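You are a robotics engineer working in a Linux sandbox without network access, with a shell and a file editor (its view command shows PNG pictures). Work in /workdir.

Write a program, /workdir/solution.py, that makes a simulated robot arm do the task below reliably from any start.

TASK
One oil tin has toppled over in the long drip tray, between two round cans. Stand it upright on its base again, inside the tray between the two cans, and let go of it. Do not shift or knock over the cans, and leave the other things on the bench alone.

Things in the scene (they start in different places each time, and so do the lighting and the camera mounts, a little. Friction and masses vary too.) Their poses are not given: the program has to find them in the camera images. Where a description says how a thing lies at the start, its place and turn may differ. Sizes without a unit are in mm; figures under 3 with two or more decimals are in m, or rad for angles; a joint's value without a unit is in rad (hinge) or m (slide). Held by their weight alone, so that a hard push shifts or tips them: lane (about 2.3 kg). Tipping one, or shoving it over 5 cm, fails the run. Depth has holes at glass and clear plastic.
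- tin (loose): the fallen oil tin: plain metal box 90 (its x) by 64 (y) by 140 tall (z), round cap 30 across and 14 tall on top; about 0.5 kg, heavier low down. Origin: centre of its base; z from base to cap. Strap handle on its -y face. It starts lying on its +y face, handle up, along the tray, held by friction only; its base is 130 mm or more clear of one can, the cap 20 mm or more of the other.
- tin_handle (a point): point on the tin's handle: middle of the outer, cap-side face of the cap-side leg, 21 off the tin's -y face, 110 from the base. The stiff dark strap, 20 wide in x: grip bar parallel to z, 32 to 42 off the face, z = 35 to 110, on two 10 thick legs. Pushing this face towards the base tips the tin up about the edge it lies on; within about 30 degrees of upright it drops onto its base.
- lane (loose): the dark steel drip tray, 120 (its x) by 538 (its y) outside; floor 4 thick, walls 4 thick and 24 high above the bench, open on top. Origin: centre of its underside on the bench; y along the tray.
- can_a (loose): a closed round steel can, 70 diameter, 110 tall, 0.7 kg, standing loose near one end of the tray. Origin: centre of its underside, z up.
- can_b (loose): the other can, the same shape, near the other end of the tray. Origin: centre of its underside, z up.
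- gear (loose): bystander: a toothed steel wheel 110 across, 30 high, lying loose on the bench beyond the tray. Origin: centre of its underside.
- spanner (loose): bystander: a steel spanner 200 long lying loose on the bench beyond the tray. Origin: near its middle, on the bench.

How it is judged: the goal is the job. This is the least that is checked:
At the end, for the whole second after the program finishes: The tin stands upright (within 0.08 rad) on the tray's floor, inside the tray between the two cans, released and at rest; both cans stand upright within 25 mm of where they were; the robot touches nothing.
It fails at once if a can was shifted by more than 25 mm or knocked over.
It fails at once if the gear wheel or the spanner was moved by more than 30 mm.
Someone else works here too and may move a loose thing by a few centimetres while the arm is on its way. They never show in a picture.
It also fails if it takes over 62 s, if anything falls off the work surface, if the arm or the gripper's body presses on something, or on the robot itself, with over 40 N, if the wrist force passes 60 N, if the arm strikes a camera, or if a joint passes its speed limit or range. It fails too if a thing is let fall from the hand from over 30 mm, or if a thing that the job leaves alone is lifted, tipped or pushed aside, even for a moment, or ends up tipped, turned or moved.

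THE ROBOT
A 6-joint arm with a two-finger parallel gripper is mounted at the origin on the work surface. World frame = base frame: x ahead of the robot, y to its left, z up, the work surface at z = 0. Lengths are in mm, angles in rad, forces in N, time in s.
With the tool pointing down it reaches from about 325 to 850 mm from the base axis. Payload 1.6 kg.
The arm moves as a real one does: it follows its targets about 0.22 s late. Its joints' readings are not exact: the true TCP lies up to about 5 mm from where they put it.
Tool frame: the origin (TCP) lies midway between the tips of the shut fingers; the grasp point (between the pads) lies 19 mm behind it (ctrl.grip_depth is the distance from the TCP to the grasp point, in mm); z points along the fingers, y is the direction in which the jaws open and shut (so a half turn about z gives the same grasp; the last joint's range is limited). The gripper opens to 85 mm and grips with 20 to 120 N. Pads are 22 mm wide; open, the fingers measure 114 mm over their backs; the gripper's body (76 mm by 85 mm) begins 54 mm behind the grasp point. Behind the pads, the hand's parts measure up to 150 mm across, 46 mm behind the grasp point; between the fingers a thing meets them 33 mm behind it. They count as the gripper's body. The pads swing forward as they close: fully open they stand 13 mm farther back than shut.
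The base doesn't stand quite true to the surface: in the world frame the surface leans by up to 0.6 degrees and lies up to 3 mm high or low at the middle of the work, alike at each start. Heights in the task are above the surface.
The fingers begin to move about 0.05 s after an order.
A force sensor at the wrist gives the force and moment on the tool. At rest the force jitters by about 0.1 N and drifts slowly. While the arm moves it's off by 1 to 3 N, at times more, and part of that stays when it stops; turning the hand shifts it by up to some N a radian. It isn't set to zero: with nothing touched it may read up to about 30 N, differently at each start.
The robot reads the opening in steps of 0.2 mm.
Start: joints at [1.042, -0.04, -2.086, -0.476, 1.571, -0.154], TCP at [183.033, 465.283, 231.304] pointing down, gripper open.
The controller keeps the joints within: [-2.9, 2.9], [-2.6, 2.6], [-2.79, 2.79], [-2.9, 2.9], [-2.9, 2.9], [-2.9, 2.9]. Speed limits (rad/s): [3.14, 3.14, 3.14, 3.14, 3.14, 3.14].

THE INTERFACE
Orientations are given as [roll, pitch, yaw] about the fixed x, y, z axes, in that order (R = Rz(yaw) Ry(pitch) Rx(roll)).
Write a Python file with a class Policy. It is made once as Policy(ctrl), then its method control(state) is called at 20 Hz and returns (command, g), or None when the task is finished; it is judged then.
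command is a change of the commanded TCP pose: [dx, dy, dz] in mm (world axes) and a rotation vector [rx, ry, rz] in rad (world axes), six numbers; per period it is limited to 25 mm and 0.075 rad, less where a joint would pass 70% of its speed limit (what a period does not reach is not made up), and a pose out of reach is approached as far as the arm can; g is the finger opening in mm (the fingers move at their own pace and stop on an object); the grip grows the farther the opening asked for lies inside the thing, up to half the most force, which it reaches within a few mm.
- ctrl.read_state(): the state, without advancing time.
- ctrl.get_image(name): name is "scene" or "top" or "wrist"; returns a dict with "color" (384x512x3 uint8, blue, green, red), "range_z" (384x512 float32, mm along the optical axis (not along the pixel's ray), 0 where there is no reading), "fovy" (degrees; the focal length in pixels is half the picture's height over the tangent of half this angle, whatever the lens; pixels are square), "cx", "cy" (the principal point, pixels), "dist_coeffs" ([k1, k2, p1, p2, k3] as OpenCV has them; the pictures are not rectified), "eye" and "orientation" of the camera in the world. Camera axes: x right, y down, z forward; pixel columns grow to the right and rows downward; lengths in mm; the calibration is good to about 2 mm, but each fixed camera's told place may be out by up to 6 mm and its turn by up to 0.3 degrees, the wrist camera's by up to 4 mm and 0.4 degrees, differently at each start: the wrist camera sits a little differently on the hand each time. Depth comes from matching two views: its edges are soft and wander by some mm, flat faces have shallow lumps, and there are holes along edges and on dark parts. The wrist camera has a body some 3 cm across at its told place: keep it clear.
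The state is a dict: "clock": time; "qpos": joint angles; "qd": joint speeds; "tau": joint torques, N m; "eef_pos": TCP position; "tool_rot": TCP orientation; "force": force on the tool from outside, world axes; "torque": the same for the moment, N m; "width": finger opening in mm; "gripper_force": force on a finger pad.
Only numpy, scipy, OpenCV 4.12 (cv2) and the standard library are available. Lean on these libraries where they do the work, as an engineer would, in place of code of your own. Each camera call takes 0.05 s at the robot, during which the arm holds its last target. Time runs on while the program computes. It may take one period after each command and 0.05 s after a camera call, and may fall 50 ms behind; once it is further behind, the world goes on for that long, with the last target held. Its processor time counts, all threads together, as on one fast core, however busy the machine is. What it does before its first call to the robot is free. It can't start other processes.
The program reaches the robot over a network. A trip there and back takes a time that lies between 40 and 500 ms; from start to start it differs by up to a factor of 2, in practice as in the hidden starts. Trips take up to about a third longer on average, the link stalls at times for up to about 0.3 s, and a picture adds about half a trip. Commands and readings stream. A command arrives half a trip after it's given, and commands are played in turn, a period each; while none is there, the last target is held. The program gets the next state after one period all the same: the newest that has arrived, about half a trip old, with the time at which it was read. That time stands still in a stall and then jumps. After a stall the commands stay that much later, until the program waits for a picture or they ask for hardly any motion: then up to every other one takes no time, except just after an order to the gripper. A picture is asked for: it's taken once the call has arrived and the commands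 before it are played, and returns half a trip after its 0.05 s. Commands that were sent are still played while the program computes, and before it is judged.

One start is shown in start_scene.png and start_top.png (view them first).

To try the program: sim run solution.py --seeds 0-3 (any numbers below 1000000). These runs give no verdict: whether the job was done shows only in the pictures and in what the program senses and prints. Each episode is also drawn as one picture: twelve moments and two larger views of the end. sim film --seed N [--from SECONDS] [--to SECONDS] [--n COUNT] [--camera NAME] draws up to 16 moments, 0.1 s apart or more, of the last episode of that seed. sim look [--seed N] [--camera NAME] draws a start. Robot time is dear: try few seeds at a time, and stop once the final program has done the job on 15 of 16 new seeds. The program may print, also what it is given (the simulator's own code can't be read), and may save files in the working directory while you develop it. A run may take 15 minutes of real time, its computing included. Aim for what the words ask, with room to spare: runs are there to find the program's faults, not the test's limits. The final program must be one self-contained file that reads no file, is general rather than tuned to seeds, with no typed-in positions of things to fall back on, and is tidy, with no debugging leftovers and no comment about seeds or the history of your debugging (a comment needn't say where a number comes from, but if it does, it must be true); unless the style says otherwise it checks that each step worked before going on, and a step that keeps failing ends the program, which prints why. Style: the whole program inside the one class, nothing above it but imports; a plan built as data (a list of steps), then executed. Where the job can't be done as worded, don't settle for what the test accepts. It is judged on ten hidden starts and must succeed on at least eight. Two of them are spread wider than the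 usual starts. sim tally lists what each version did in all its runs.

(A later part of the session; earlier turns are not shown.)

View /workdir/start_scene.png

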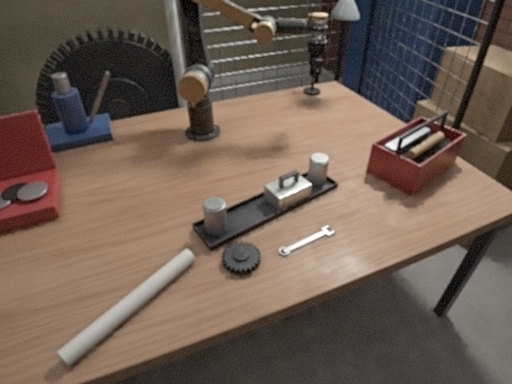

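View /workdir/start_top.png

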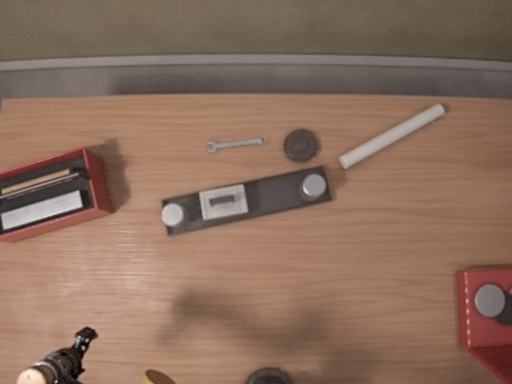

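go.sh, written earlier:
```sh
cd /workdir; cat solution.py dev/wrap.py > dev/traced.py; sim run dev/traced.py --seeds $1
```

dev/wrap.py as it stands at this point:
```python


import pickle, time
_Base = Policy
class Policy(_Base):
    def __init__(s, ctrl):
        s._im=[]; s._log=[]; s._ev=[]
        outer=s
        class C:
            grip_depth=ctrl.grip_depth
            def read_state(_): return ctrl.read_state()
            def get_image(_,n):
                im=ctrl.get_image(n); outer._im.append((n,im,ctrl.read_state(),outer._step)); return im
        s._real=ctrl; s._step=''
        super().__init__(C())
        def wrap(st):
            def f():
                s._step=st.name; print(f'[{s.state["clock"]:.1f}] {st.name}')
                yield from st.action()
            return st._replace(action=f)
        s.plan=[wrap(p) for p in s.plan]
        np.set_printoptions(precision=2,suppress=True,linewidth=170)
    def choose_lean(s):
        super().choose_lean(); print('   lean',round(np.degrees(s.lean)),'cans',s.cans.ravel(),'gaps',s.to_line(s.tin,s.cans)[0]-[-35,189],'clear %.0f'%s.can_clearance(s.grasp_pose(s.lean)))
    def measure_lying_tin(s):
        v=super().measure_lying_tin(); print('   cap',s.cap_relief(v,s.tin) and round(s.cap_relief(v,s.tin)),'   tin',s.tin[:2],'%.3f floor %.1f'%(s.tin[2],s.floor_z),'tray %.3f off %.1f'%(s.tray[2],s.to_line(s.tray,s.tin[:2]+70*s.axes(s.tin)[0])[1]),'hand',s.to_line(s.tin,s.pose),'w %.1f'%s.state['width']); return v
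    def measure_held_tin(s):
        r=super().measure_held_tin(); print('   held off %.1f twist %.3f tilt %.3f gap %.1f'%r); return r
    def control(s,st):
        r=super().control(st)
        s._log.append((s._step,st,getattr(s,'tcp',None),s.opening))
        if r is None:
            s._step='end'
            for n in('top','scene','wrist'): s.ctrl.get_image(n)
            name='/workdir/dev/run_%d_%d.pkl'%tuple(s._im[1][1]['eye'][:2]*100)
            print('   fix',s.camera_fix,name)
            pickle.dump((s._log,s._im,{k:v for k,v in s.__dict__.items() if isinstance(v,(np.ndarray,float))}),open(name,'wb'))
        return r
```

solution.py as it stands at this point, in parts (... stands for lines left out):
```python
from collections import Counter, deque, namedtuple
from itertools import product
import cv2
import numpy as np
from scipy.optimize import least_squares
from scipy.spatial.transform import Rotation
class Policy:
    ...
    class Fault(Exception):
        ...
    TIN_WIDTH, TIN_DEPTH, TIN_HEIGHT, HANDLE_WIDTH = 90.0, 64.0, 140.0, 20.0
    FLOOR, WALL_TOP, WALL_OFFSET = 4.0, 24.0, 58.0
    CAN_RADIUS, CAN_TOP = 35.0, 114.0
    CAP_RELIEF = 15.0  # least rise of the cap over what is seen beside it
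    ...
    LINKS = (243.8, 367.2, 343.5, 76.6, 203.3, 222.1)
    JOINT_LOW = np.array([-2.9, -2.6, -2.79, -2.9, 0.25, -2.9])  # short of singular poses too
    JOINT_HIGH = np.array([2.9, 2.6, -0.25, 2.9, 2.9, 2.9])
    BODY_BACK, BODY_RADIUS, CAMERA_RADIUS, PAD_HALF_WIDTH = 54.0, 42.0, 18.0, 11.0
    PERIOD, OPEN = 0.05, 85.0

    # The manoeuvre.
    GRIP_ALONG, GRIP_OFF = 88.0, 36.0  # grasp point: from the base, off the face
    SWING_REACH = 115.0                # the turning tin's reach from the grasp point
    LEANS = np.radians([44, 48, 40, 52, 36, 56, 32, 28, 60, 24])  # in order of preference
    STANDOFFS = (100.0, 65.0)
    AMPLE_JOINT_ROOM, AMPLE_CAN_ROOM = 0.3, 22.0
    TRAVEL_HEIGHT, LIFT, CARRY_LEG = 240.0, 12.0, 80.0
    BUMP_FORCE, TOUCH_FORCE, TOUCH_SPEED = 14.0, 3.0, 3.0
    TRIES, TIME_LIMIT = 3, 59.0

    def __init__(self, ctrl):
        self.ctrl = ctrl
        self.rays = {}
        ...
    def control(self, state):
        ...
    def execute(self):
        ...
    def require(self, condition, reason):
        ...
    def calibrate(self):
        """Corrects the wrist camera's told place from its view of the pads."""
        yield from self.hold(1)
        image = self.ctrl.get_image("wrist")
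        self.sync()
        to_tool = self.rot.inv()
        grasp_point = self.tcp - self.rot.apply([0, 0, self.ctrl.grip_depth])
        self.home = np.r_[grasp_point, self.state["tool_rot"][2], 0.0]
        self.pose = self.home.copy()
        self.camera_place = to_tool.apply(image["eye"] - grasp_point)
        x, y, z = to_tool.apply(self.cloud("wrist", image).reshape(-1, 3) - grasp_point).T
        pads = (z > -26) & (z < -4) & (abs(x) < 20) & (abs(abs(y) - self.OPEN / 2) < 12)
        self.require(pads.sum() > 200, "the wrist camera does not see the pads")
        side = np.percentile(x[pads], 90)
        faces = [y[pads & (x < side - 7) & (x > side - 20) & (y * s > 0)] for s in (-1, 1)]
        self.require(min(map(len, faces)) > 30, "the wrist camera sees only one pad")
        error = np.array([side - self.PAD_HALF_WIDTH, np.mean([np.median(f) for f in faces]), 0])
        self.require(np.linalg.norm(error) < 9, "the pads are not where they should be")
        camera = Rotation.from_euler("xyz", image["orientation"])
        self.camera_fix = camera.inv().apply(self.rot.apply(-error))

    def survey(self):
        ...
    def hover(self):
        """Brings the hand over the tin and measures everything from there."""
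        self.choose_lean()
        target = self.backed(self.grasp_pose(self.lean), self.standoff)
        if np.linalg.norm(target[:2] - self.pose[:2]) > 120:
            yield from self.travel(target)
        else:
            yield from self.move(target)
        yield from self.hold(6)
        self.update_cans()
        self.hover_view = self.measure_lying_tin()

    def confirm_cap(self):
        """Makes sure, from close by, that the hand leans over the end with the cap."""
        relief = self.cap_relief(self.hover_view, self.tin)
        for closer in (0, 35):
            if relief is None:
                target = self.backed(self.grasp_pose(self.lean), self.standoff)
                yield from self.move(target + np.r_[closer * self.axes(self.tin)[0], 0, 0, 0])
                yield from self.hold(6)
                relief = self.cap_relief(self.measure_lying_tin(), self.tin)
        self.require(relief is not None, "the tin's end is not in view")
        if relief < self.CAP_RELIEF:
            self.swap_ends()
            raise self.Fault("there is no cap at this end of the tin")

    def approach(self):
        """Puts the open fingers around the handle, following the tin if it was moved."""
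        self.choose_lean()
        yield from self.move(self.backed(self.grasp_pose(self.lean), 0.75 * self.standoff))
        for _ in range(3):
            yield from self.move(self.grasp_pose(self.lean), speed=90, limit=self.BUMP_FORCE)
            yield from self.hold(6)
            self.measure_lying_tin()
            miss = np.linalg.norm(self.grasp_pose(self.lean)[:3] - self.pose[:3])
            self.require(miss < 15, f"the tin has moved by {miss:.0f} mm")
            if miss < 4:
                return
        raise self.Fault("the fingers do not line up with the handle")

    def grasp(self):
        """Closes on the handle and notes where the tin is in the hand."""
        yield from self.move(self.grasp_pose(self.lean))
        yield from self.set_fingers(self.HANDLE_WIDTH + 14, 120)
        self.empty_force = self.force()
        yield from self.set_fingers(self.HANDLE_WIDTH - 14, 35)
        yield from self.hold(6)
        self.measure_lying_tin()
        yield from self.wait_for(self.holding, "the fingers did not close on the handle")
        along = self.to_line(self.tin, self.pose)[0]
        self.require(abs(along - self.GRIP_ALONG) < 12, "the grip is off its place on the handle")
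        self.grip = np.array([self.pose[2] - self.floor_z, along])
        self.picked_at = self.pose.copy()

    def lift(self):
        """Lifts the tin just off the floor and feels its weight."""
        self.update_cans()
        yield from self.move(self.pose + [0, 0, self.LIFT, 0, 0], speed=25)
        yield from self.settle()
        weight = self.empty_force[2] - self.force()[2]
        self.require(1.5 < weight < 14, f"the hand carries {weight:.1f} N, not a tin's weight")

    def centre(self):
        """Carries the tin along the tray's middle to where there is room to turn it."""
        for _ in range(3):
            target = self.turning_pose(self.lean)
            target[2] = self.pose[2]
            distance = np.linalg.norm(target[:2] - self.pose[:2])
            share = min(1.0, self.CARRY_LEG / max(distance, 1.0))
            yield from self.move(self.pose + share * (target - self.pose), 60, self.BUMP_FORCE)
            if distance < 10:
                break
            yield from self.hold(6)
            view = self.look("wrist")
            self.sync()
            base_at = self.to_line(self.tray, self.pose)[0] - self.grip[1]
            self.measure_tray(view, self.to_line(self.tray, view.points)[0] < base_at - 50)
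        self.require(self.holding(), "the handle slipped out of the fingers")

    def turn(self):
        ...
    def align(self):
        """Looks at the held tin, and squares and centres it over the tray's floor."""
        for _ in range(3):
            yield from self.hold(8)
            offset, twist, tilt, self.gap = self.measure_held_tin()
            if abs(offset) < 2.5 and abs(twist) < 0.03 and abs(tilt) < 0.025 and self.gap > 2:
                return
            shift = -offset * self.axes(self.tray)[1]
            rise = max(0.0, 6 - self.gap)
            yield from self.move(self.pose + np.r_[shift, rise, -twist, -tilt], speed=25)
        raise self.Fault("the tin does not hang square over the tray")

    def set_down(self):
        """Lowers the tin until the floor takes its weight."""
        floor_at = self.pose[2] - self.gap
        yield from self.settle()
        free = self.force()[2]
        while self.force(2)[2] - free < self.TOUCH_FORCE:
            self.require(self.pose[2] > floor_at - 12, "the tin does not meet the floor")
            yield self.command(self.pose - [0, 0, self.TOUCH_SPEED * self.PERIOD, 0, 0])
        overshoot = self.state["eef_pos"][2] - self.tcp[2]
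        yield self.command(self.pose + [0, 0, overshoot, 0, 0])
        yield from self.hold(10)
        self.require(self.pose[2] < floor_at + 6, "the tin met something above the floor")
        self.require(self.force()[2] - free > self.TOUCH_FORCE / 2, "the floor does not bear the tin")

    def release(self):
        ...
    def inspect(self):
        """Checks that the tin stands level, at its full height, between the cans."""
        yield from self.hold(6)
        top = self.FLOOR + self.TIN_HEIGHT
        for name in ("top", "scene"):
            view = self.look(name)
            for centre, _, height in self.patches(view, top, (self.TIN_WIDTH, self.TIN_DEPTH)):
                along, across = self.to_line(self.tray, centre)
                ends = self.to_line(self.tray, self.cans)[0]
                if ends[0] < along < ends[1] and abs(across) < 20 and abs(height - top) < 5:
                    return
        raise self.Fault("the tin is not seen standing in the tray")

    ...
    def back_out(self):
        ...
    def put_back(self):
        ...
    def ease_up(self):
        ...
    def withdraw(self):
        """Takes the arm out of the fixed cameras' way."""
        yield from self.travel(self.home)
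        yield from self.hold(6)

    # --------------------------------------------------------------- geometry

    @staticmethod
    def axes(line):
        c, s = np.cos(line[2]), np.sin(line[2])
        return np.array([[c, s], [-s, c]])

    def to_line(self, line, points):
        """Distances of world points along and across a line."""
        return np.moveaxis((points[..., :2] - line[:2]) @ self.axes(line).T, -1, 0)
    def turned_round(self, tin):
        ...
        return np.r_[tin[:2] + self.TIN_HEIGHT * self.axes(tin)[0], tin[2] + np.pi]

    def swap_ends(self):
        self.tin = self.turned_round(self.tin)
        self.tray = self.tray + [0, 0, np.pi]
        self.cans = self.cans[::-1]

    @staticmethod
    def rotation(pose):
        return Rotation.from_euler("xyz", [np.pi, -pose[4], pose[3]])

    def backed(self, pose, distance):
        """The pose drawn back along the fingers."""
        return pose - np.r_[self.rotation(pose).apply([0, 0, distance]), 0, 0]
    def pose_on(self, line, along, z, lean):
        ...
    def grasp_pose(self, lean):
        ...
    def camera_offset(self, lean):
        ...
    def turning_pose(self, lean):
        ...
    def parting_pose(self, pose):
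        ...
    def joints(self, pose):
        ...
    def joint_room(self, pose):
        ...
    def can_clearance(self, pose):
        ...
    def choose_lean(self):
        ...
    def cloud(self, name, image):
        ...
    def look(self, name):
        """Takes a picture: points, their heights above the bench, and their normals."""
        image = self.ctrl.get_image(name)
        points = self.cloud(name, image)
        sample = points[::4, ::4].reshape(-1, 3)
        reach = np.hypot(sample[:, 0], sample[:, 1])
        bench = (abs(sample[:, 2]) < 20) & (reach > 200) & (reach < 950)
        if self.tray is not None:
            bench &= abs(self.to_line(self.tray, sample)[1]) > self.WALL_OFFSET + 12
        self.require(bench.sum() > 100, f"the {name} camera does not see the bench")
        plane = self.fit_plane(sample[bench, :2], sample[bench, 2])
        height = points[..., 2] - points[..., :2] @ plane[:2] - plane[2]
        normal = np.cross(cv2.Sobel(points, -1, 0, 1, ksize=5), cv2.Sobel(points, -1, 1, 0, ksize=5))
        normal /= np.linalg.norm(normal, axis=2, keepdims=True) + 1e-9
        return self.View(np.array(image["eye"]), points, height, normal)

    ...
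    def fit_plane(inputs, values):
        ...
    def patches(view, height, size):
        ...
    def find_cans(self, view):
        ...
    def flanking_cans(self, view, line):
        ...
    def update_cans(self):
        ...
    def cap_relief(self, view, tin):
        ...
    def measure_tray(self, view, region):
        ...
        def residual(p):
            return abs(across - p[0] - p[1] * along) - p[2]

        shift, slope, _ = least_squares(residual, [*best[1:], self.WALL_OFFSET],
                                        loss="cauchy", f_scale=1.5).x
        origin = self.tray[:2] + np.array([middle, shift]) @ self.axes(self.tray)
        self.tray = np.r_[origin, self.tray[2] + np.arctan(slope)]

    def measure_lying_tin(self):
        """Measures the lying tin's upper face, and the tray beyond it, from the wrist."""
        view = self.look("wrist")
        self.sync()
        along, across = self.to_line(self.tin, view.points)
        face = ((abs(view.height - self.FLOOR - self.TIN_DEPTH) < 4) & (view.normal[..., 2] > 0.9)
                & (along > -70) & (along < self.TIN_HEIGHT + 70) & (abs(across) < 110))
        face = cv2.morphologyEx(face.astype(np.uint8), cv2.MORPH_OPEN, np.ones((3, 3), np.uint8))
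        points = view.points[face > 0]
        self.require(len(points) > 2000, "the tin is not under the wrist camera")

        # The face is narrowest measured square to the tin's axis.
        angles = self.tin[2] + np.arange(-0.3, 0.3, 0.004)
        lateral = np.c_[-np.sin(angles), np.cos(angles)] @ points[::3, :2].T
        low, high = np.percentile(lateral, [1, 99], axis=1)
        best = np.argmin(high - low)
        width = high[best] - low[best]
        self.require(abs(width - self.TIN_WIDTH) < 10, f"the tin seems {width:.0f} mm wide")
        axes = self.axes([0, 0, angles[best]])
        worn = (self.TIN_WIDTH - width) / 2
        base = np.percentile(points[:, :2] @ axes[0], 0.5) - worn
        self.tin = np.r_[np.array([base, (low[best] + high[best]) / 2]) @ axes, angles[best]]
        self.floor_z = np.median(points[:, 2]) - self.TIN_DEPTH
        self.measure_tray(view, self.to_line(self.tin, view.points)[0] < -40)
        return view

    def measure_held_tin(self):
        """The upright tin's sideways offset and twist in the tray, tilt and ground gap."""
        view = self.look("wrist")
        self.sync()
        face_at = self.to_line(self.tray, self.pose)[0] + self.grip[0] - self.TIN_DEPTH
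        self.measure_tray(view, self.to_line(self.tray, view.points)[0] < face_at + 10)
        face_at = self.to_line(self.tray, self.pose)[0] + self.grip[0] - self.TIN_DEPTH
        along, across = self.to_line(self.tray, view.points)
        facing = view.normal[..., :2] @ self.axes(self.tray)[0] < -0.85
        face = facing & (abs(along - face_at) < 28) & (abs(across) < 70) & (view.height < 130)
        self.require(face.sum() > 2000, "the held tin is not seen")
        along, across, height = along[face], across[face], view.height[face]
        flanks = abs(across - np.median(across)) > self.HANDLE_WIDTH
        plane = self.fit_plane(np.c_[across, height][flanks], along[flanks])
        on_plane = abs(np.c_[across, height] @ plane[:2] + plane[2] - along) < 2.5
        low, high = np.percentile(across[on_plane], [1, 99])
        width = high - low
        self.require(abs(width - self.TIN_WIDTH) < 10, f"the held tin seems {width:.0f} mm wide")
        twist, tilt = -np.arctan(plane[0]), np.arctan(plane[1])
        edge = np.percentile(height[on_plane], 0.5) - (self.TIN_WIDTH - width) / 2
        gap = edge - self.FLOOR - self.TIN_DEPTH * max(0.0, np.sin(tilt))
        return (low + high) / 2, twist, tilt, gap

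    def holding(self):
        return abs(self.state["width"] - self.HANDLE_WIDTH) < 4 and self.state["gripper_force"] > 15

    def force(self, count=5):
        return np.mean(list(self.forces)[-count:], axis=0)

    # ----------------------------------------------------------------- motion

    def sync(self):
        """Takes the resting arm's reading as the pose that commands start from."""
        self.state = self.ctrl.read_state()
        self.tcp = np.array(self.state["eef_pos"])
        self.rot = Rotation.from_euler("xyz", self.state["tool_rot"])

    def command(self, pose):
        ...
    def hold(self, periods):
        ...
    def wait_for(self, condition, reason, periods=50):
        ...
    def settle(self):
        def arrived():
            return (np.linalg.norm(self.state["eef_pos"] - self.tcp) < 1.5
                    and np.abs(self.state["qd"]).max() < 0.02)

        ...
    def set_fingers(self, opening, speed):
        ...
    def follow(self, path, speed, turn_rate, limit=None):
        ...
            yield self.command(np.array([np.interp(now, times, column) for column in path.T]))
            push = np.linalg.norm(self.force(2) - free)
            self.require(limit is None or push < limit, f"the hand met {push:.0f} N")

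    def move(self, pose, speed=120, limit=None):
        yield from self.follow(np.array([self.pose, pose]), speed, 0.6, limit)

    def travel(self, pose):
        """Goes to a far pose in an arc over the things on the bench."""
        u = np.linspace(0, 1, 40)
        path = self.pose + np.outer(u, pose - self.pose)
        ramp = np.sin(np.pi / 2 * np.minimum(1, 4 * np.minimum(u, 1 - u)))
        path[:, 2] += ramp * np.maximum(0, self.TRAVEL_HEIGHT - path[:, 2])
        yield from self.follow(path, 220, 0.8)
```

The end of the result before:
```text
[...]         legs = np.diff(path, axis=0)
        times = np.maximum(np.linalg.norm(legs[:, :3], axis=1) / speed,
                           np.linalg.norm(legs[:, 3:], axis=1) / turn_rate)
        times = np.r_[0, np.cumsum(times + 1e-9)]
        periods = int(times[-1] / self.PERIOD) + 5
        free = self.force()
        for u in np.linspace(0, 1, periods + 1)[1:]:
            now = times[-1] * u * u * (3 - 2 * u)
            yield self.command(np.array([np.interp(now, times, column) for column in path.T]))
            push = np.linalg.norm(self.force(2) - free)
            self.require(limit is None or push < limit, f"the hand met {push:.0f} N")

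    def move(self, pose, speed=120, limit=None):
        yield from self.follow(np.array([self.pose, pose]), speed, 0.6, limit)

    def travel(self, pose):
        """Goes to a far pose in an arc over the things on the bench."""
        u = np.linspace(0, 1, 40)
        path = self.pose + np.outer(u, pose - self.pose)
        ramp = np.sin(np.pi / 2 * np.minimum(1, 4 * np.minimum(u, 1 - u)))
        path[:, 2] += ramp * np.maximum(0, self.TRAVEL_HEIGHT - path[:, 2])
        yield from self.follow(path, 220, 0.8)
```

```bash
cd /workdir; python3 - <<'E'
s=open('solution.py').read()
def rep(a,b,n=1):
    global s
    assert s.count(a)==n,(a,s.count(a))
    s=s.replace(a,b)
def block(a,b,t):
    global s
    i=s.index(a);j=s.index(b,i);s=s[:i]+t+s[j:]
rep('TRAVEL_HEIGHT, LIFT, CARRY_LEG = 240.0, 12.0, 80.0','TRAVEL_HEIGHT, LAST_STANDOFF, LIFT = 240.0, 35.0, 12.0')
rep('''        yield from self.hold(6)
        self.update_cans()
        self.hover_view = self.measure_lying_tin()
''','''        self.update_cans()
        self.hover_view = yield from self.wrist_view()
        self.measure_lying_tin(self.hover_view)
''')
block('    def confirm_cap','        self.require(relief is not None','''    def confirm_cap(self):
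        """Makes sure, from close by, that the hand leans over the end with the cap."""
        relief = self.cap_relief(self.hover_view, self.tin)
        if relief is None:
            target = self.backed(self.grasp_pose(self.lean), self.standoff)
            yield from self.move(target + np.r_[15 * self.axes(self.tin)[0], 0, 0, 0])
            view = yield from self.wrist_view()
            self.measure_lying_tin(view)
            relief = self.cap_relief(view, self.tin)
''')
block('    def approach','    def grasp(','''    def approach(self):
        """Puts the open fingers around the handle, checking that the tin stays put."""
        self.choose_lean()
        yield from self.move(self.backed(self.grasp_pose(self.lean), 0.75 * self.standoff))
        for standoff, speed in ((self.LAST_STANDOFF, 90), (0, 50)):
            aim = self.grasp_pose(self.lean)
            yield from self.move(self.backed(aim, standoff), speed, self.BUMP_FORCE)
            self.measure_lying_tin((yield from self.wrist_view()))
            miss = np.linalg.norm(self.grasp_pose(self.lean)[:3] - aim[:3])
            self.require(miss < 10, f"the tin has moved by {miss:.0f} mm")

''')
rep('''        yield from self.hold(6)
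        self.measure_lying_tin()
        yield from self.wait_for(self.holding''','''        self.measure_lying_tin((yield from self.wrist_view()))
        yield from self.wait_for(self.holding''')
block('    def centre','    def turn(','''    def centre(self):
        """Carries the tin along the tray's middle to where there is room to turn it."""
        yield from self.carry_to(self.turning_pose(self.lean))
        view = yield from self.wrist_view()
        base_at = self.to_line(self.tray, self.pose)[0] - self.grip[1]
        self.measure_tray(view, self.to_line(self.tray, view.points)[0] < base_at - 50)
        yield from self.carry_to(self.turning_pose(self.lean))
        self.require(self.holding(), "the handle slipped out of the fingers")

''')
rep('''    def travel(''','''    def carry_to(self, pose):
        """Moves to a pose at the present height."""
        yield from self.move(np.r_[pose[:2], self.pose[2], pose[3:]], 60, self.BUMP_FORCE)

    def travel(''')
rep('''            yield from self.hold(8)
            offset, twist, tilt, self.gap = self.measure_held_tin()
''','''            view = yield from self.wrist_view()
            offset, twist, tilt, self.gap = self.measure_held_tin(view)
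''')
rep('''        overshoot = self.state["eef_pos"][2] - self.tcp[2]
        yield self.command(self.pose + [0, 0, overshoot, 0, 0])
''','''        # The touch is felt late: take back most of what was commanded since.
        overshoot = self.state["eef_pos"][2] - self.tcp[2]
        yield self.command(self.pose + [0, 0, max(0.0, overshoot - 0.4), 0, 0])
''')
rep('''        self.require(self.force()[2] - free > self.TOUCH_FORCE / 2, "the floor does not bear the tin")
''','''        borne = self.force()[2] - free
        self.require(borne > self.TOUCH_FORCE / 2, "the floor does not bear the tin")
''')
rep('stands level, at its full height, between','stands at its full height between')
rep('''    def measure_lying_tin(self):''','''    def measure_lying_tin(self, view):''')
rep('''    def measure_held_tin(self):''','''    def measure_held_tin(self, view):''')
rep('''        view = self.look("wrist")
        self.sync()
''','',2)
rep('''< -40)
        return view
''','''< -40)
''')
rep('''        face_at = self.to_line(self.tray, self.pose)[0] + self.grip[0] - self.TIN_DEPTH
        self.measure_tray(view, self.to_line(self.tray, view.points)[0] < face_at + 10)
        face_at = self.to_line(self.tray, self.pose)[0] + self.grip[0] - self.TIN_DEPTH
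''','''        face_point = self.pose[:2] + (self.grip[0] - self.TIN_DEPTH) * self.axes(self.tray)[0]
        self.measure_tray(view, self.to_line(np.r_[face_point, self.tray[2]], view.points)[0] < 10)
        face_at = self.to_line(self.tray, face_point)[0]
''')
rep('''    @staticmethod
    def fit_plane''','''    def wrist_view(self):
        """Lets the arm come to rest and looks with the wrist camera."""
        yield from self.hold(8)
        view = self.look("wrist")
        self.state = self.ctrl.read_state()
        yield from self.wait_for(self.at_rest, "the arm does not come to rest")
        self.sync()
        return view

    @staticmethod
    def fit_plane''')
rep('''        self.state = self.ctrl.read_state()
        self.tcp =''','''        self.tcp =''')
rep('''        image = self.ctrl.get_image("wrist")
        self.sync()
''','''        image = self.ctrl.get_image("wrist")
        self.state = self.ctrl.read_state()
        self.sync()
''')
rep('''            return (np.linalg.norm(self.state["eef_pos"] - self.tcp) < 1.5
                    and np.abs(self.state["qd"]).max() < 0.02)
''','''            return self.at_rest() and np.linalg.norm(self.state["eef_pos"] - self.tcp) < 3
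''')
rep('''    def force(self''','''    def at_rest(self):
        return np.abs(self.state["qd"]).max() < 0.012

    def force(self''')
rep('''        normal = np.cross(cv2.Sobel(points, -1, 0, 1, ksize=5), cv2.Sobel(points, -1, 1, 0, ksize=5))
''','''        normal = np.cross(cv2.Sobel(points, -1, 0, 1, ksize=5),
                          cv2.Sobel(points, -1, 1, 0, ksize=5))
''')
open('solution.py','w').write(s)
w=open('dev/wrap.py').read()
w=w.replace("def measure_lying_tin(s):","def measure_lying_tin(s,v):").replace("v=super().measure_lying_tin()","super().measure_lying_tin(v)").replace("def measure_held_tin(s):","def measure_held_tin(s,v):").replace("super().measure_held_tin()","super().measure_held_tin(v)")
open('dev/wrap.py','w').write(w)
E
mkdir -p dev/old; mv dev/run_*.pkl dev/old; bash dev/go.sh 103,106,119,123 || true
```

```text
seed 103: ran (29.87 s, 0.88 s of it while the program computed)
  peaks (forces smoothed over 0.04 s; joint_speed as a share of its limit): {'wrist_N': 12.56, 'joint_speed': 0.24}
  printed:
    [0.0] calibrate
    [0.2] survey
    [0.4] hover
       lean 56 cans [ 516.99 -277.81  377.85  138.75] gaps [-145.77   69.3 ] clear 25
       cap 33    tin [ 455.99 -109.29] 1.871 floor -0.8 tray 1.878 off -5.1 hand [172.65  -5.14] w 85.1
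    [6.2] confirm cap
    [6.2] approach
       lean 56 cans [ 513.82 -279.34  377.85  138.75] gaps [-144.55   71.05] clear 26
       cap None    tin [ 457.86 -109.99] 1.887 floor -0.2 tray 1.870 off -3.0 hand [118.25  -0.31] w 85.1
       cap None    tin [ 459.07 -110.72] 1.895 floor 0.2 tray 1.870 off -3.0 hand [89.08  0.21] w 85.1
    [9.7] grasp
       cap None    tin [ 458.96 -111.27] 1.871 floor 0.4 tray 1.871 off -4.6 hand [88.46  1.84] w 19.1
    [12.1] lift
    [14.0] centre
    [15.6] turn
    [19.3] align
       held off 0.5 twist 0.004 tilt 0.010 gap 9.9
    [20.0] set down
    [24.6] release
    [27.1] inspect
    Done: the tin stands upright in the tray.
       fix [-2.34 -1.47 -0.42] /workdir/dev/run_40782_3366.pkl
seed 106: ran (30.22 s, 0.87 s of it while the program computed)
  peaks (forces smoothed over 0.04 s; joint_speed as a share of its limit): {'wrist_N': 8.85, 'joint_speed': 0.21}
  printed:
    [0.0] calibrate
    [0.2] survey
    [0.3] hover
       lean 44 cans [ 472.76 -396.55  501.93   39.89] gaps [-157.65   55.55] clear 39
       cap 39    tin [ 489.47 -193.98] 1.511 floor 1.9 tray 1.530 off -5.2 hand [147.15  -0.8 ] w 85.1
    [6.4] confirm cap
    [6.4] approach
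       lean 44 cans [ 472.27 -395.47  497.15   47.77] gaps [-167.16   52.78] clear 37
       cap None    tin [ 490.24 -194.88] 1.523 floor 2.1 tray 1.531 off -5.7 hand [113.17  -0.53] w 85.1
       cap None    tin [ 489.54 -195.4 ] 1.515 floor 2.3 tray 1.534 off -6.0 hand [88.56  0.03] w 85.1
    [9.9] grasp
       cap None    tin [ 489.09 -195.67] 1.491 floor 2.6 tray 1.534 off -7.2 hand [88.28  1.68] w 18.9
    [12.1] lift
    [14.0] centre
    [16.1] turn
    [19.8] align
       held off -0.9 twist -0.001 tilt 0.014 gap 9.1
    [20.4] set down
    [25.0] release
    [27.4] inspect
    Done: the tin stands upright in the tray.
       fix [-1.06  0.51  0.14] /workdir/dev/run_39447_2123.pkl
seed 119: ran (30.64 s, 0.65 s of it while the program computed)
  peaks (forces smoothed over 0.04 s; joint_speed as a share of its limit): {'wrist_N': 9.5, 'joint_speed': 0.31}
  printed:
    [0.0] calibrate
    [0.2] survey
    [0.3] hover
       lean 44 cans [ 523.24 -100.78  639.3   314.43] gaps [-139.15   66.96] clear 47
       cap 40    tin [574.55  66.21] 1.213 floor 0.3 tray 1.254 off -4.5 hand [157.03   4.36] w 85.1
    [6.4] confirm cap
    [6.4] approach
       lean 44 cans [525.07 -99.   647.37 297.35] gaps [-137.07   53.01] clear 37
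       cap None    tin [575.63  64.89] 1.225 floor 0.6 tray 1.257 off -5.0 hand [113.18   0.11] w 85.1
       cap None    tin [575.66  63.87] 1.229 floor 0.8 tray 1.257 off -4.9 hand [88.95  0.02] w 85.1
    [9.9] grasp
       cap None    tin [575.27  64.07] 1.217 floor 0.8 tray 1.256 off -5.2 hand [87.94  0.63] w 18.9
    [12.1] lift
    [13.9] centre
    [15.6] turn
    [19.3] align
       held off -3.7 twist -0.023 tilt 0.012 gap 8.5
       held off 1.0 twist 0.002 tilt -0.003 gap 9.3
    [20.9] set down
    [25.6] release
    [28.0] inspect
    Done: the tin stands upright in the tray.
       fix [-1.52 -3.51 -0.99] /workdir/dev/run_42404_2564.pkl
seed 123: ran (30.88 s, 0.5 s of it while the program computed)
  peaks (forces smoothed over 0.04 s; joint_speed as a share of its limit): {'wrist_N': 6.12, 'joint_speed': 0.28}
  printed:
    [0.0] calibrate
    [0.2] survey
    [0.3] hover
       lean 44 cans [ 576.08 -261.08  686.4   142.21] gaps [-159.01   34.73] clear 23
       cap 41    tin [615.74 -67.23] 1.282 floor 0.9 tray 1.295 off 3.9 hand [154.74  -1.83] w 85.1
    [6.5] confirm cap
    [6.5] approach
       lean 40 cans [ 578.67 -262.45  690.11  137.56] gaps [-162.69   28.49] clear 24
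       cap None    tin [615.68 -67.57] 1.282 floor 1.2 tray 1.291 off 4.9 hand [110.85   0.03] w 85.1
       cap None    tin [616.09 -68.58] 1.290 floor 1.4 tray 1.298 off 3.8 hand [88.85 -0.02] w 85.1
    [10.1] grasp
       cap None    tin [616.11 -68.69] 1.278 floor 1.6 tray 1.296 off 3.3 hand [88.09  1.11] w 18.9
    [12.4] lift
    [14.4] centre
    [16.5] turn
    [20.2] align
       held off -1.3 twist -0.013 tilt 0.016 gap 8.9
    [20.9] set down
    [25.5] release
    [28.1] inspect
    Done: the tin stands upright in the tray.
       fix [-0.14 -0.66 -0.19] /workdir/dev/run_40389_4257.pkl
seed 103 drawn, picture: /workdir/pics/film_13_103.png
seed 106 drawn, picture: /workdir/pics/film_13_106.png
seed 119 drawn, picture: /workdir/pics/film_13_119.png
seed 123 drawn, picture: /workdir/pics/film_13_123.png
4 run
```

```bash
cd /workdir; python3 dev/ev.py $(ls -tr dev/run_*.pkl); awk 'length>100' solution.py; python3 -m pyflakes solution.py 2>&1 | head
```

View /workdir/dev/a.png

```text
40782_3366.pkl cans top [3.3] scene [  4.6 163.5   5.3] tilt 0.002 off 0.7 top 143.7 to cans [-192.1   68.9] turn dF 0.9
39447_2123.pkl cans top [2.1] scene [3.3 1.9] tilt 0.001 off -0.9 top 143.4 to cans [-197.8   63.9] turn dF 2.7
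40389_4257.pkl cans top [1.5] scene [770.5   4.7   2.6] tilt 0.002 off -1.5 top 144.3 to cans [-186.1   50. ] turn dF 2.1
42404_2564.pkl cans top [2.2] scene [1.8 2.3] tilt -0.006 off 0.5 top 143.9 to cans [-186.6   52.7] turn dF 1.9
        return points @ Rotation.from_euler("xyz", image["orientation"]).as_matrix().T + image["eye"]
```

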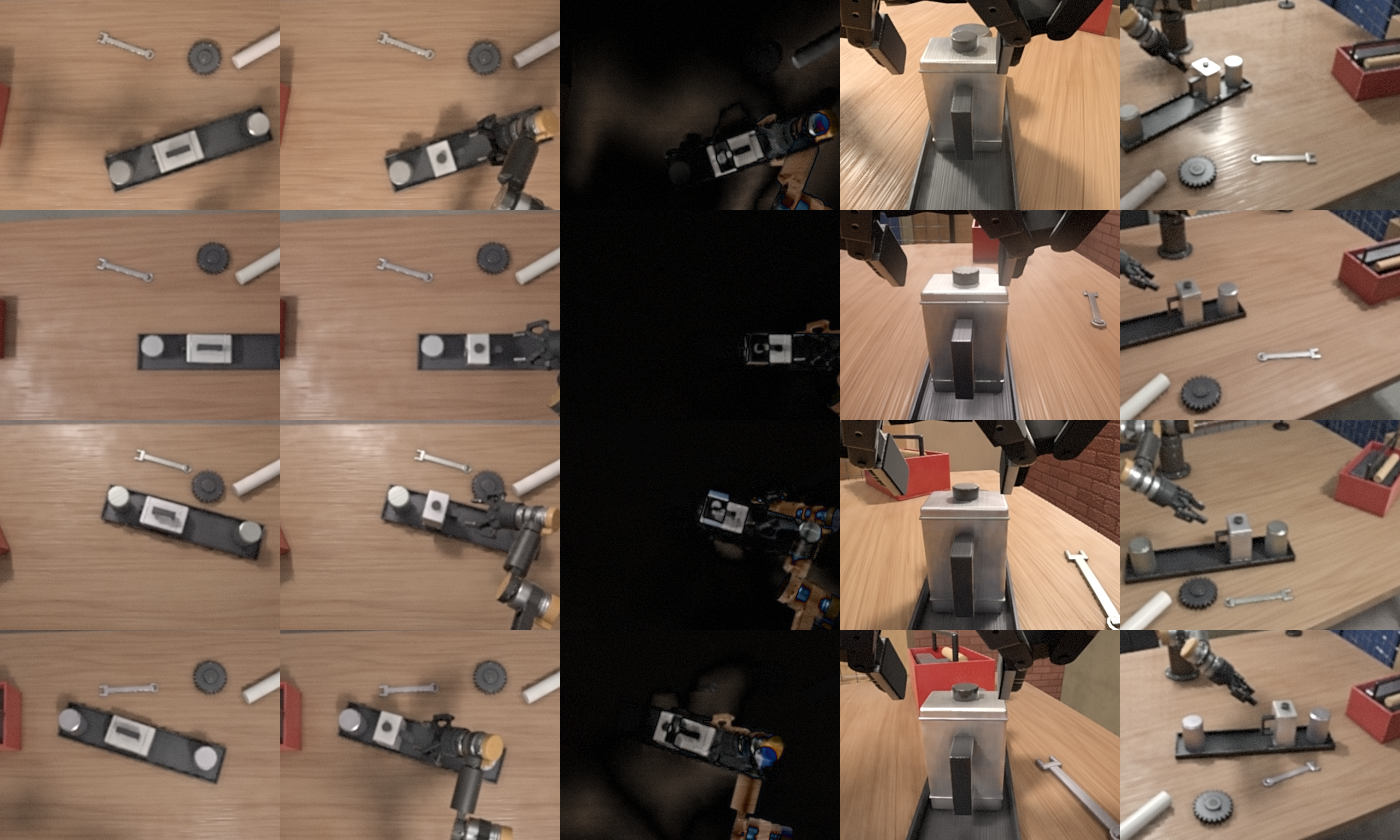

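```bash
cd /workdir; python3 - <<'E'
s=open('solution.py').read()
a='''        return points @ Rotation.from_euler("xyz", image["orientation"]).as_matrix().T + image["eye"]
'''
assert a in s
s=s.replace(a,'''        to_world = Rotation.from_euler("xyz", image["orientation"]).as_matrix()
        return points @ to_world.T + image["eye"]
''')
open('solution.py','w').write(s)
E
sim run solution.py --seeds 5000-5007
```

```text
seed 5000: ran (30.52 s, 0.24 s of it while the program computed)
  peaks (forces smoothed over 0.04 s; joint_speed as a share of its limit): {'wrist_N': 17.88, 'joint_speed': 0.27}
  printed:
    Done: the tin stands upright in the tray.
seed 5001: ran (29.08 s, 0.37 s of it while the program computed)
  peaks (forces smoothed over 0.04 s; joint_speed as a share of its limit): {'wrist_N': 7.08, 'joint_speed': 0.3}
  printed:
    Done: the tin stands upright in the tray.
seed 5002: ran (29.33 s, 0.25 s of it while the program computed)
  peaks (forces smoothed over 0.04 s; joint_speed as a share of its limit): {'wrist_N': 7.84, 'joint_speed': 0.3}
  printed:
    Done: the tin stands upright in the tray.
seed 5003: ran (29.85 s, 0.18 s of it while the program computed)
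  peaks (forces smoothed over 0.04 s; joint_speed as a share of its limit): {'wrist_N': 6.94, 'joint_speed': 0.28}
  printed:
    Done: the tin stands upright in the tray.
seed 5004: ran (29.97 s, 0.18 s of it while the program computed)
  peaks (forces smoothed over 0.04 s; joint_speed as a share of its limit): {'wrist_N': 7.03, 'joint_speed': 0.22}
  printed:
    Done: the tin stands upright in the tray.
seed 5005: ran (28.98 s, 0.06 s of it while the program computed)
  peaks (forces smoothed over 0.04 s; joint_speed as a share of its limit): {'wrist_N': 7.28, 'joint_speed': 0.28}
  printed:
    Done: the tin stands upright in the tray.
seed 5006: ran (29.51 s, 0.12 s of it while the program computed)
  peaks (forces smoothed over 0.04 s; joint_speed as a share of its limit): {'wrist_N': 8.71, 'joint_speed': 0.3}
  printed:
    Done: the tin stands upright in the tray.
seed 5007: ran (29.26 s, 0.1 s of it while the program computed)
  peaks (forces smoothed over 0.04 s; joint_speed as a share of its limit): {'wrist_N': 7.08, 'joint_speed': 0.19}
  printed:
    Done: the tin stands upright in the tray.
seed 5000 drawn, picture: /workdir/pics/film_21_5000.png
seed 5001 drawn, picture: /workdir/pics/film_21_5001.png
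seed 5002 drawn, picture: /workdir/pics/film_21_5002.png
seed 5003 drawn, picture: /workdir/pics/film_21_5003.png
seed 5004 drawn, picture: /workdir/pics/film_21_5004.png
seed 5005 drawn, picture: /workdir/pics/film_21_5005.png
seed 5006 drawn, picture: /workdir/pics/film_21_5006.png
seed 5007 drawn, picture: /workdir/pics/film_21_5007.png
8 run
```

```bash
cd /workdir; sim run solution.py --seeds 5008-5015 | grep -v drawn
python3 - <<'E'
import cv2,glob,numpy as np
T=[]
for s in range(5000,5016):
    i=cv2.imread(glob.glob(f'pics/film_*_{s}.png')[-1])
    t=np.hstack([i[:225,:300],i[450:675,900:1200],cv2.resize(i[675:,:600],(300,225))[::-1,::-1]]).copy()
    cv2.putText(t,str(s),(5,215),0,.6,(0,255,255),2);T.append(t)
for k in(0,1): cv2.imwrite(f'dev/m{k}.png',np.vstack([np.hstack(T[i:i+2]) for i in range(8*k,8*k+8,2)]))
E
sim tally
```

View /workdir/dev/m0.png

View /workdir/dev/m1.png

```text
seed 5008: ran (31.29 s, 0.26 s of it while the program computed)
  peaks (forces smoothed over 0.04 s; joint_speed as a share of its limit): {'wrist_N': 8.93, 'joint_speed': 0.21}
  printed:
    Done: the tin stands upright in the tray.
seed 5009: ran (28.37 s, 0.23 s of it while the program computed)
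  peaks (forces smoothed over 0.04 s; joint_speed as a share of its limit): {'wrist_N': 8.08, 'joint_speed': 0.29}
  printed:
    Done: the tin stands upright in the tray.
seed 5010: ran (28.02 s, 0.23 s of it while the program computed)
  peaks (forces smoothed over 0.04 s; joint_speed as a share of its limit): {'wrist_N': 14.39, 'joint_speed': 0.47}
  printed:
    Done: the tin stands upright in the tray.
seed 5011: ran (28.98 s, 0.16 s of it while the program computed)
  peaks (forces smoothed over 0.04 s; joint_speed as a share of its limit): {'wrist_N': 6.75, 'joint_speed': 0.26}
  printed:
    Done: the tin stands upright in the tray.
seed 5012: ran (30.34 s, 0.12 s of it while the program computed)
  peaks (forces smoothed over 0.04 s; joint_speed as a share of its limit): {'wrist_N': 7.87, 'joint_speed': 0.29}
  printed:
    Done: the tin stands upright in the tray.
seed 5013: ran (28.72 s)
  peaks (forces smoothed over 0.04 s; joint_speed as a share of its limit): {'wrist_N': 6.96, 'joint_speed': 0.29}
  printed:
    Done: the tin stands upright in the tray.
seed 5014: ran (28.97 s, 0.17 s of it while the program computed)
  peaks (forces smoothed over 0.04 s; joint_speed as a share of its limit): {'wrist_N': 16.87, 'joint_speed': 0.27}
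  printed:
    Done: the tin stands upright in the tray.
seed 5015: ran (30.64 s, 0.22 s of it while the program computed)
  peaks (forces smoothed over 0.04 s; joint_speed as a share of its limit): {'wrist_N': 10.63, 'joint_speed': 0.21}
  printed:
    Done: the tin stands upright in the tray.
8 run
version 1, dev/probe.py: 1 runs, on seeds 1; peak wrist force 1 N, highest fall 0 mm, largest shift of a thing to be left alone 0 mm
version 2, dev/traced.py: 1 runs, on seeds 1; peak wrist force 7 N, highest fall 0 mm, largest shift of a thing to be left alone 0 mm
version 3, dev/traced.py: 4 runs, on seeds 2-5; peak wrist force 11 N, highest fall 0 mm, largest shift of a thing to be left alone 0 mm
version 4, dev/inj1.py: 1 runs, on seeds 112; peak wrist force 7 N, highest fall 0 mm, largest shift of a thing to be left alone 0 mm
version 5, dev/inj2.py: 1 runs, on seeds 118; peak wrist force 53 N, highest fall 0 mm, largest shift of a thing to be left alone 0 mm
version 6, dev/inj2.py: 1 runs, on seeds 118; peak wrist force 8 N, highest fall 0 mm, largest shift of a thing to be left alone 0 mm
version 7, dev/traced.py: 4 runs, on seeds 103,106,119,123; peak wrist force 13 N, highest fall 0 mm, largest shift of a thing to be left alone 0 mm
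version 8, solution.py as it stands: 16 runs, on seeds 5000-5015; peak wrist force 18 N, highest fall 0 mm, largest shift of a thing to be left alone 0 mm
```

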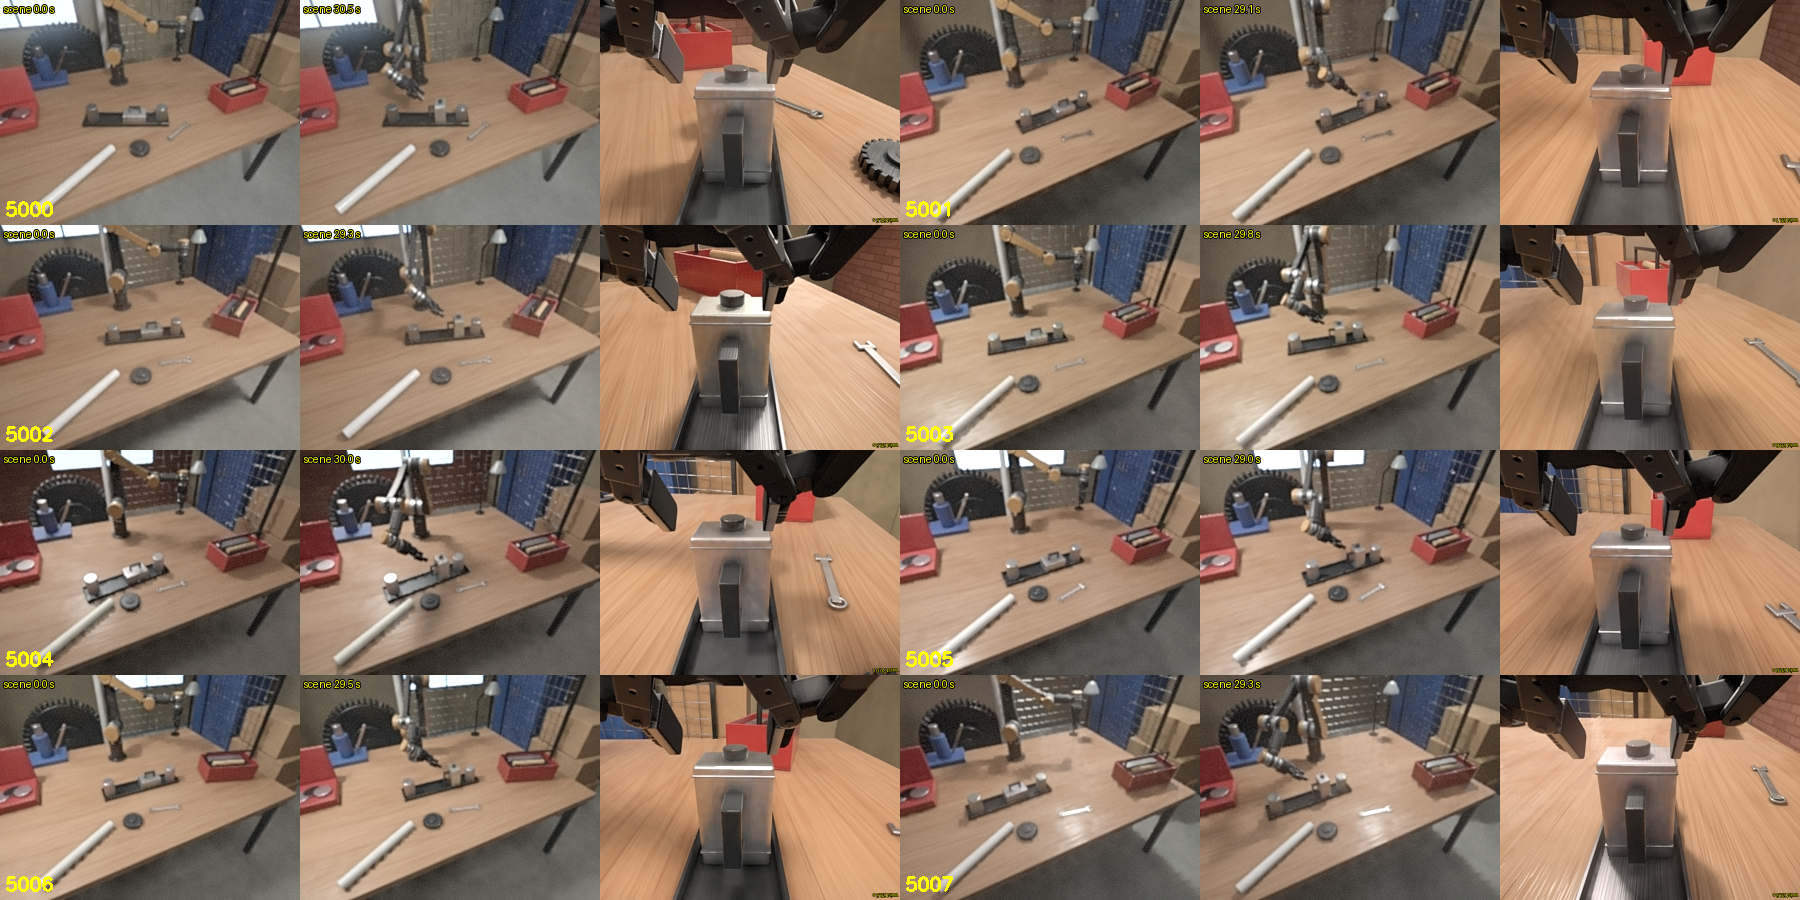

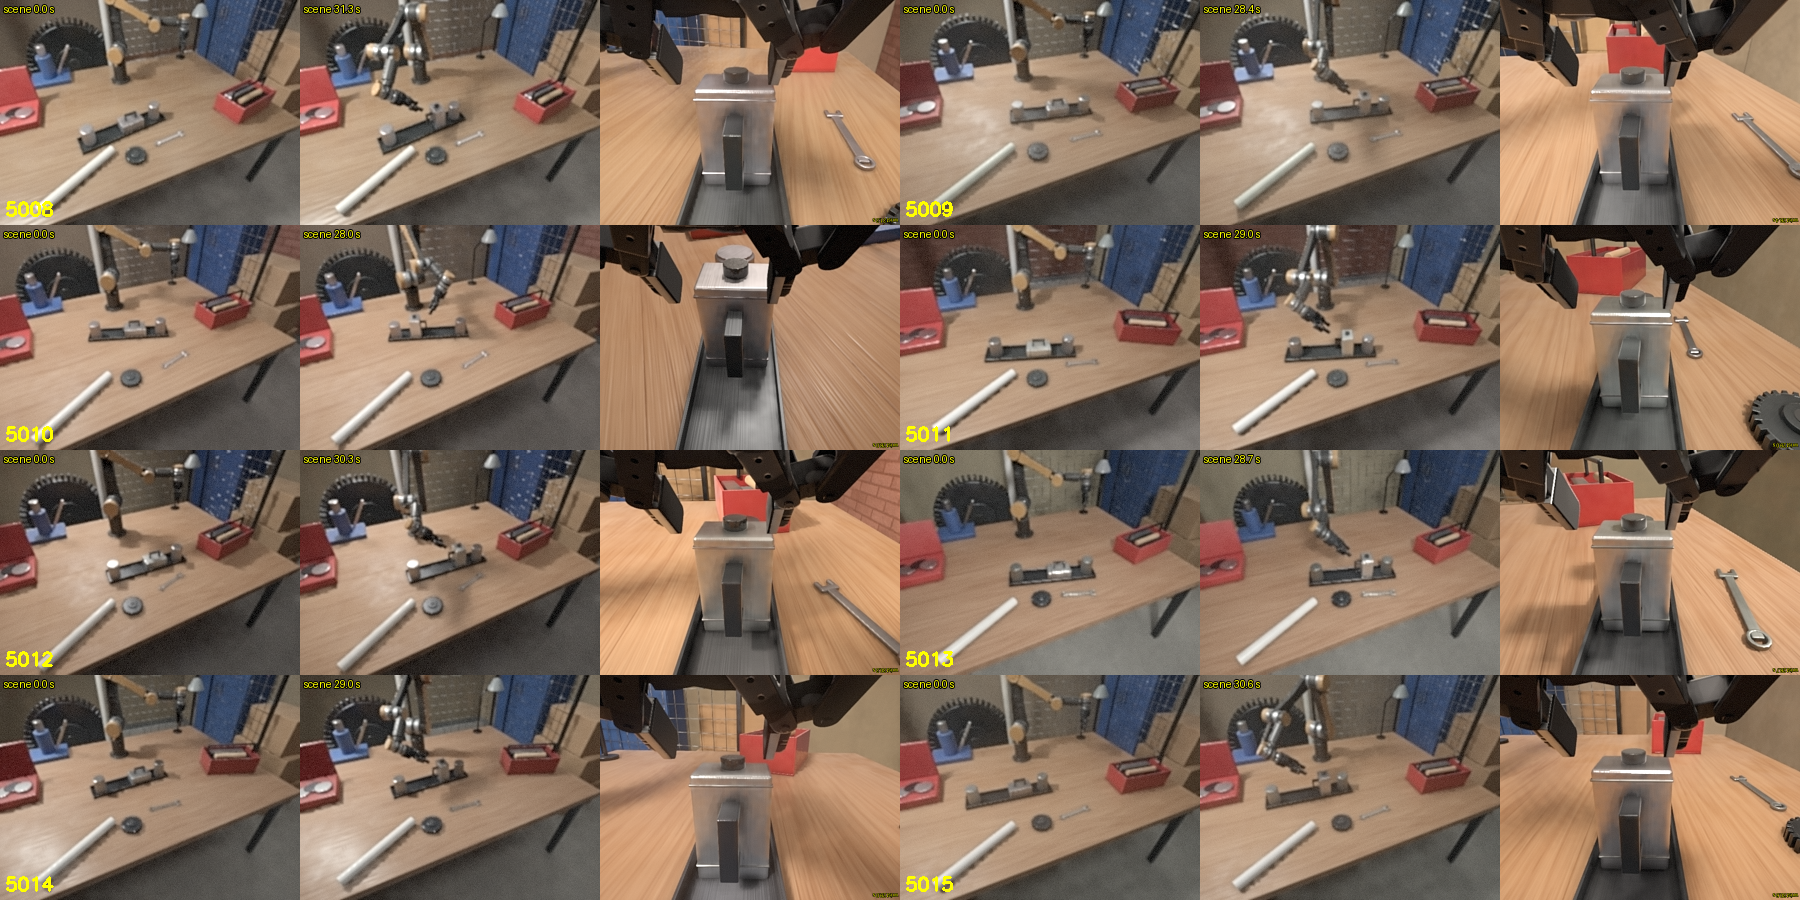

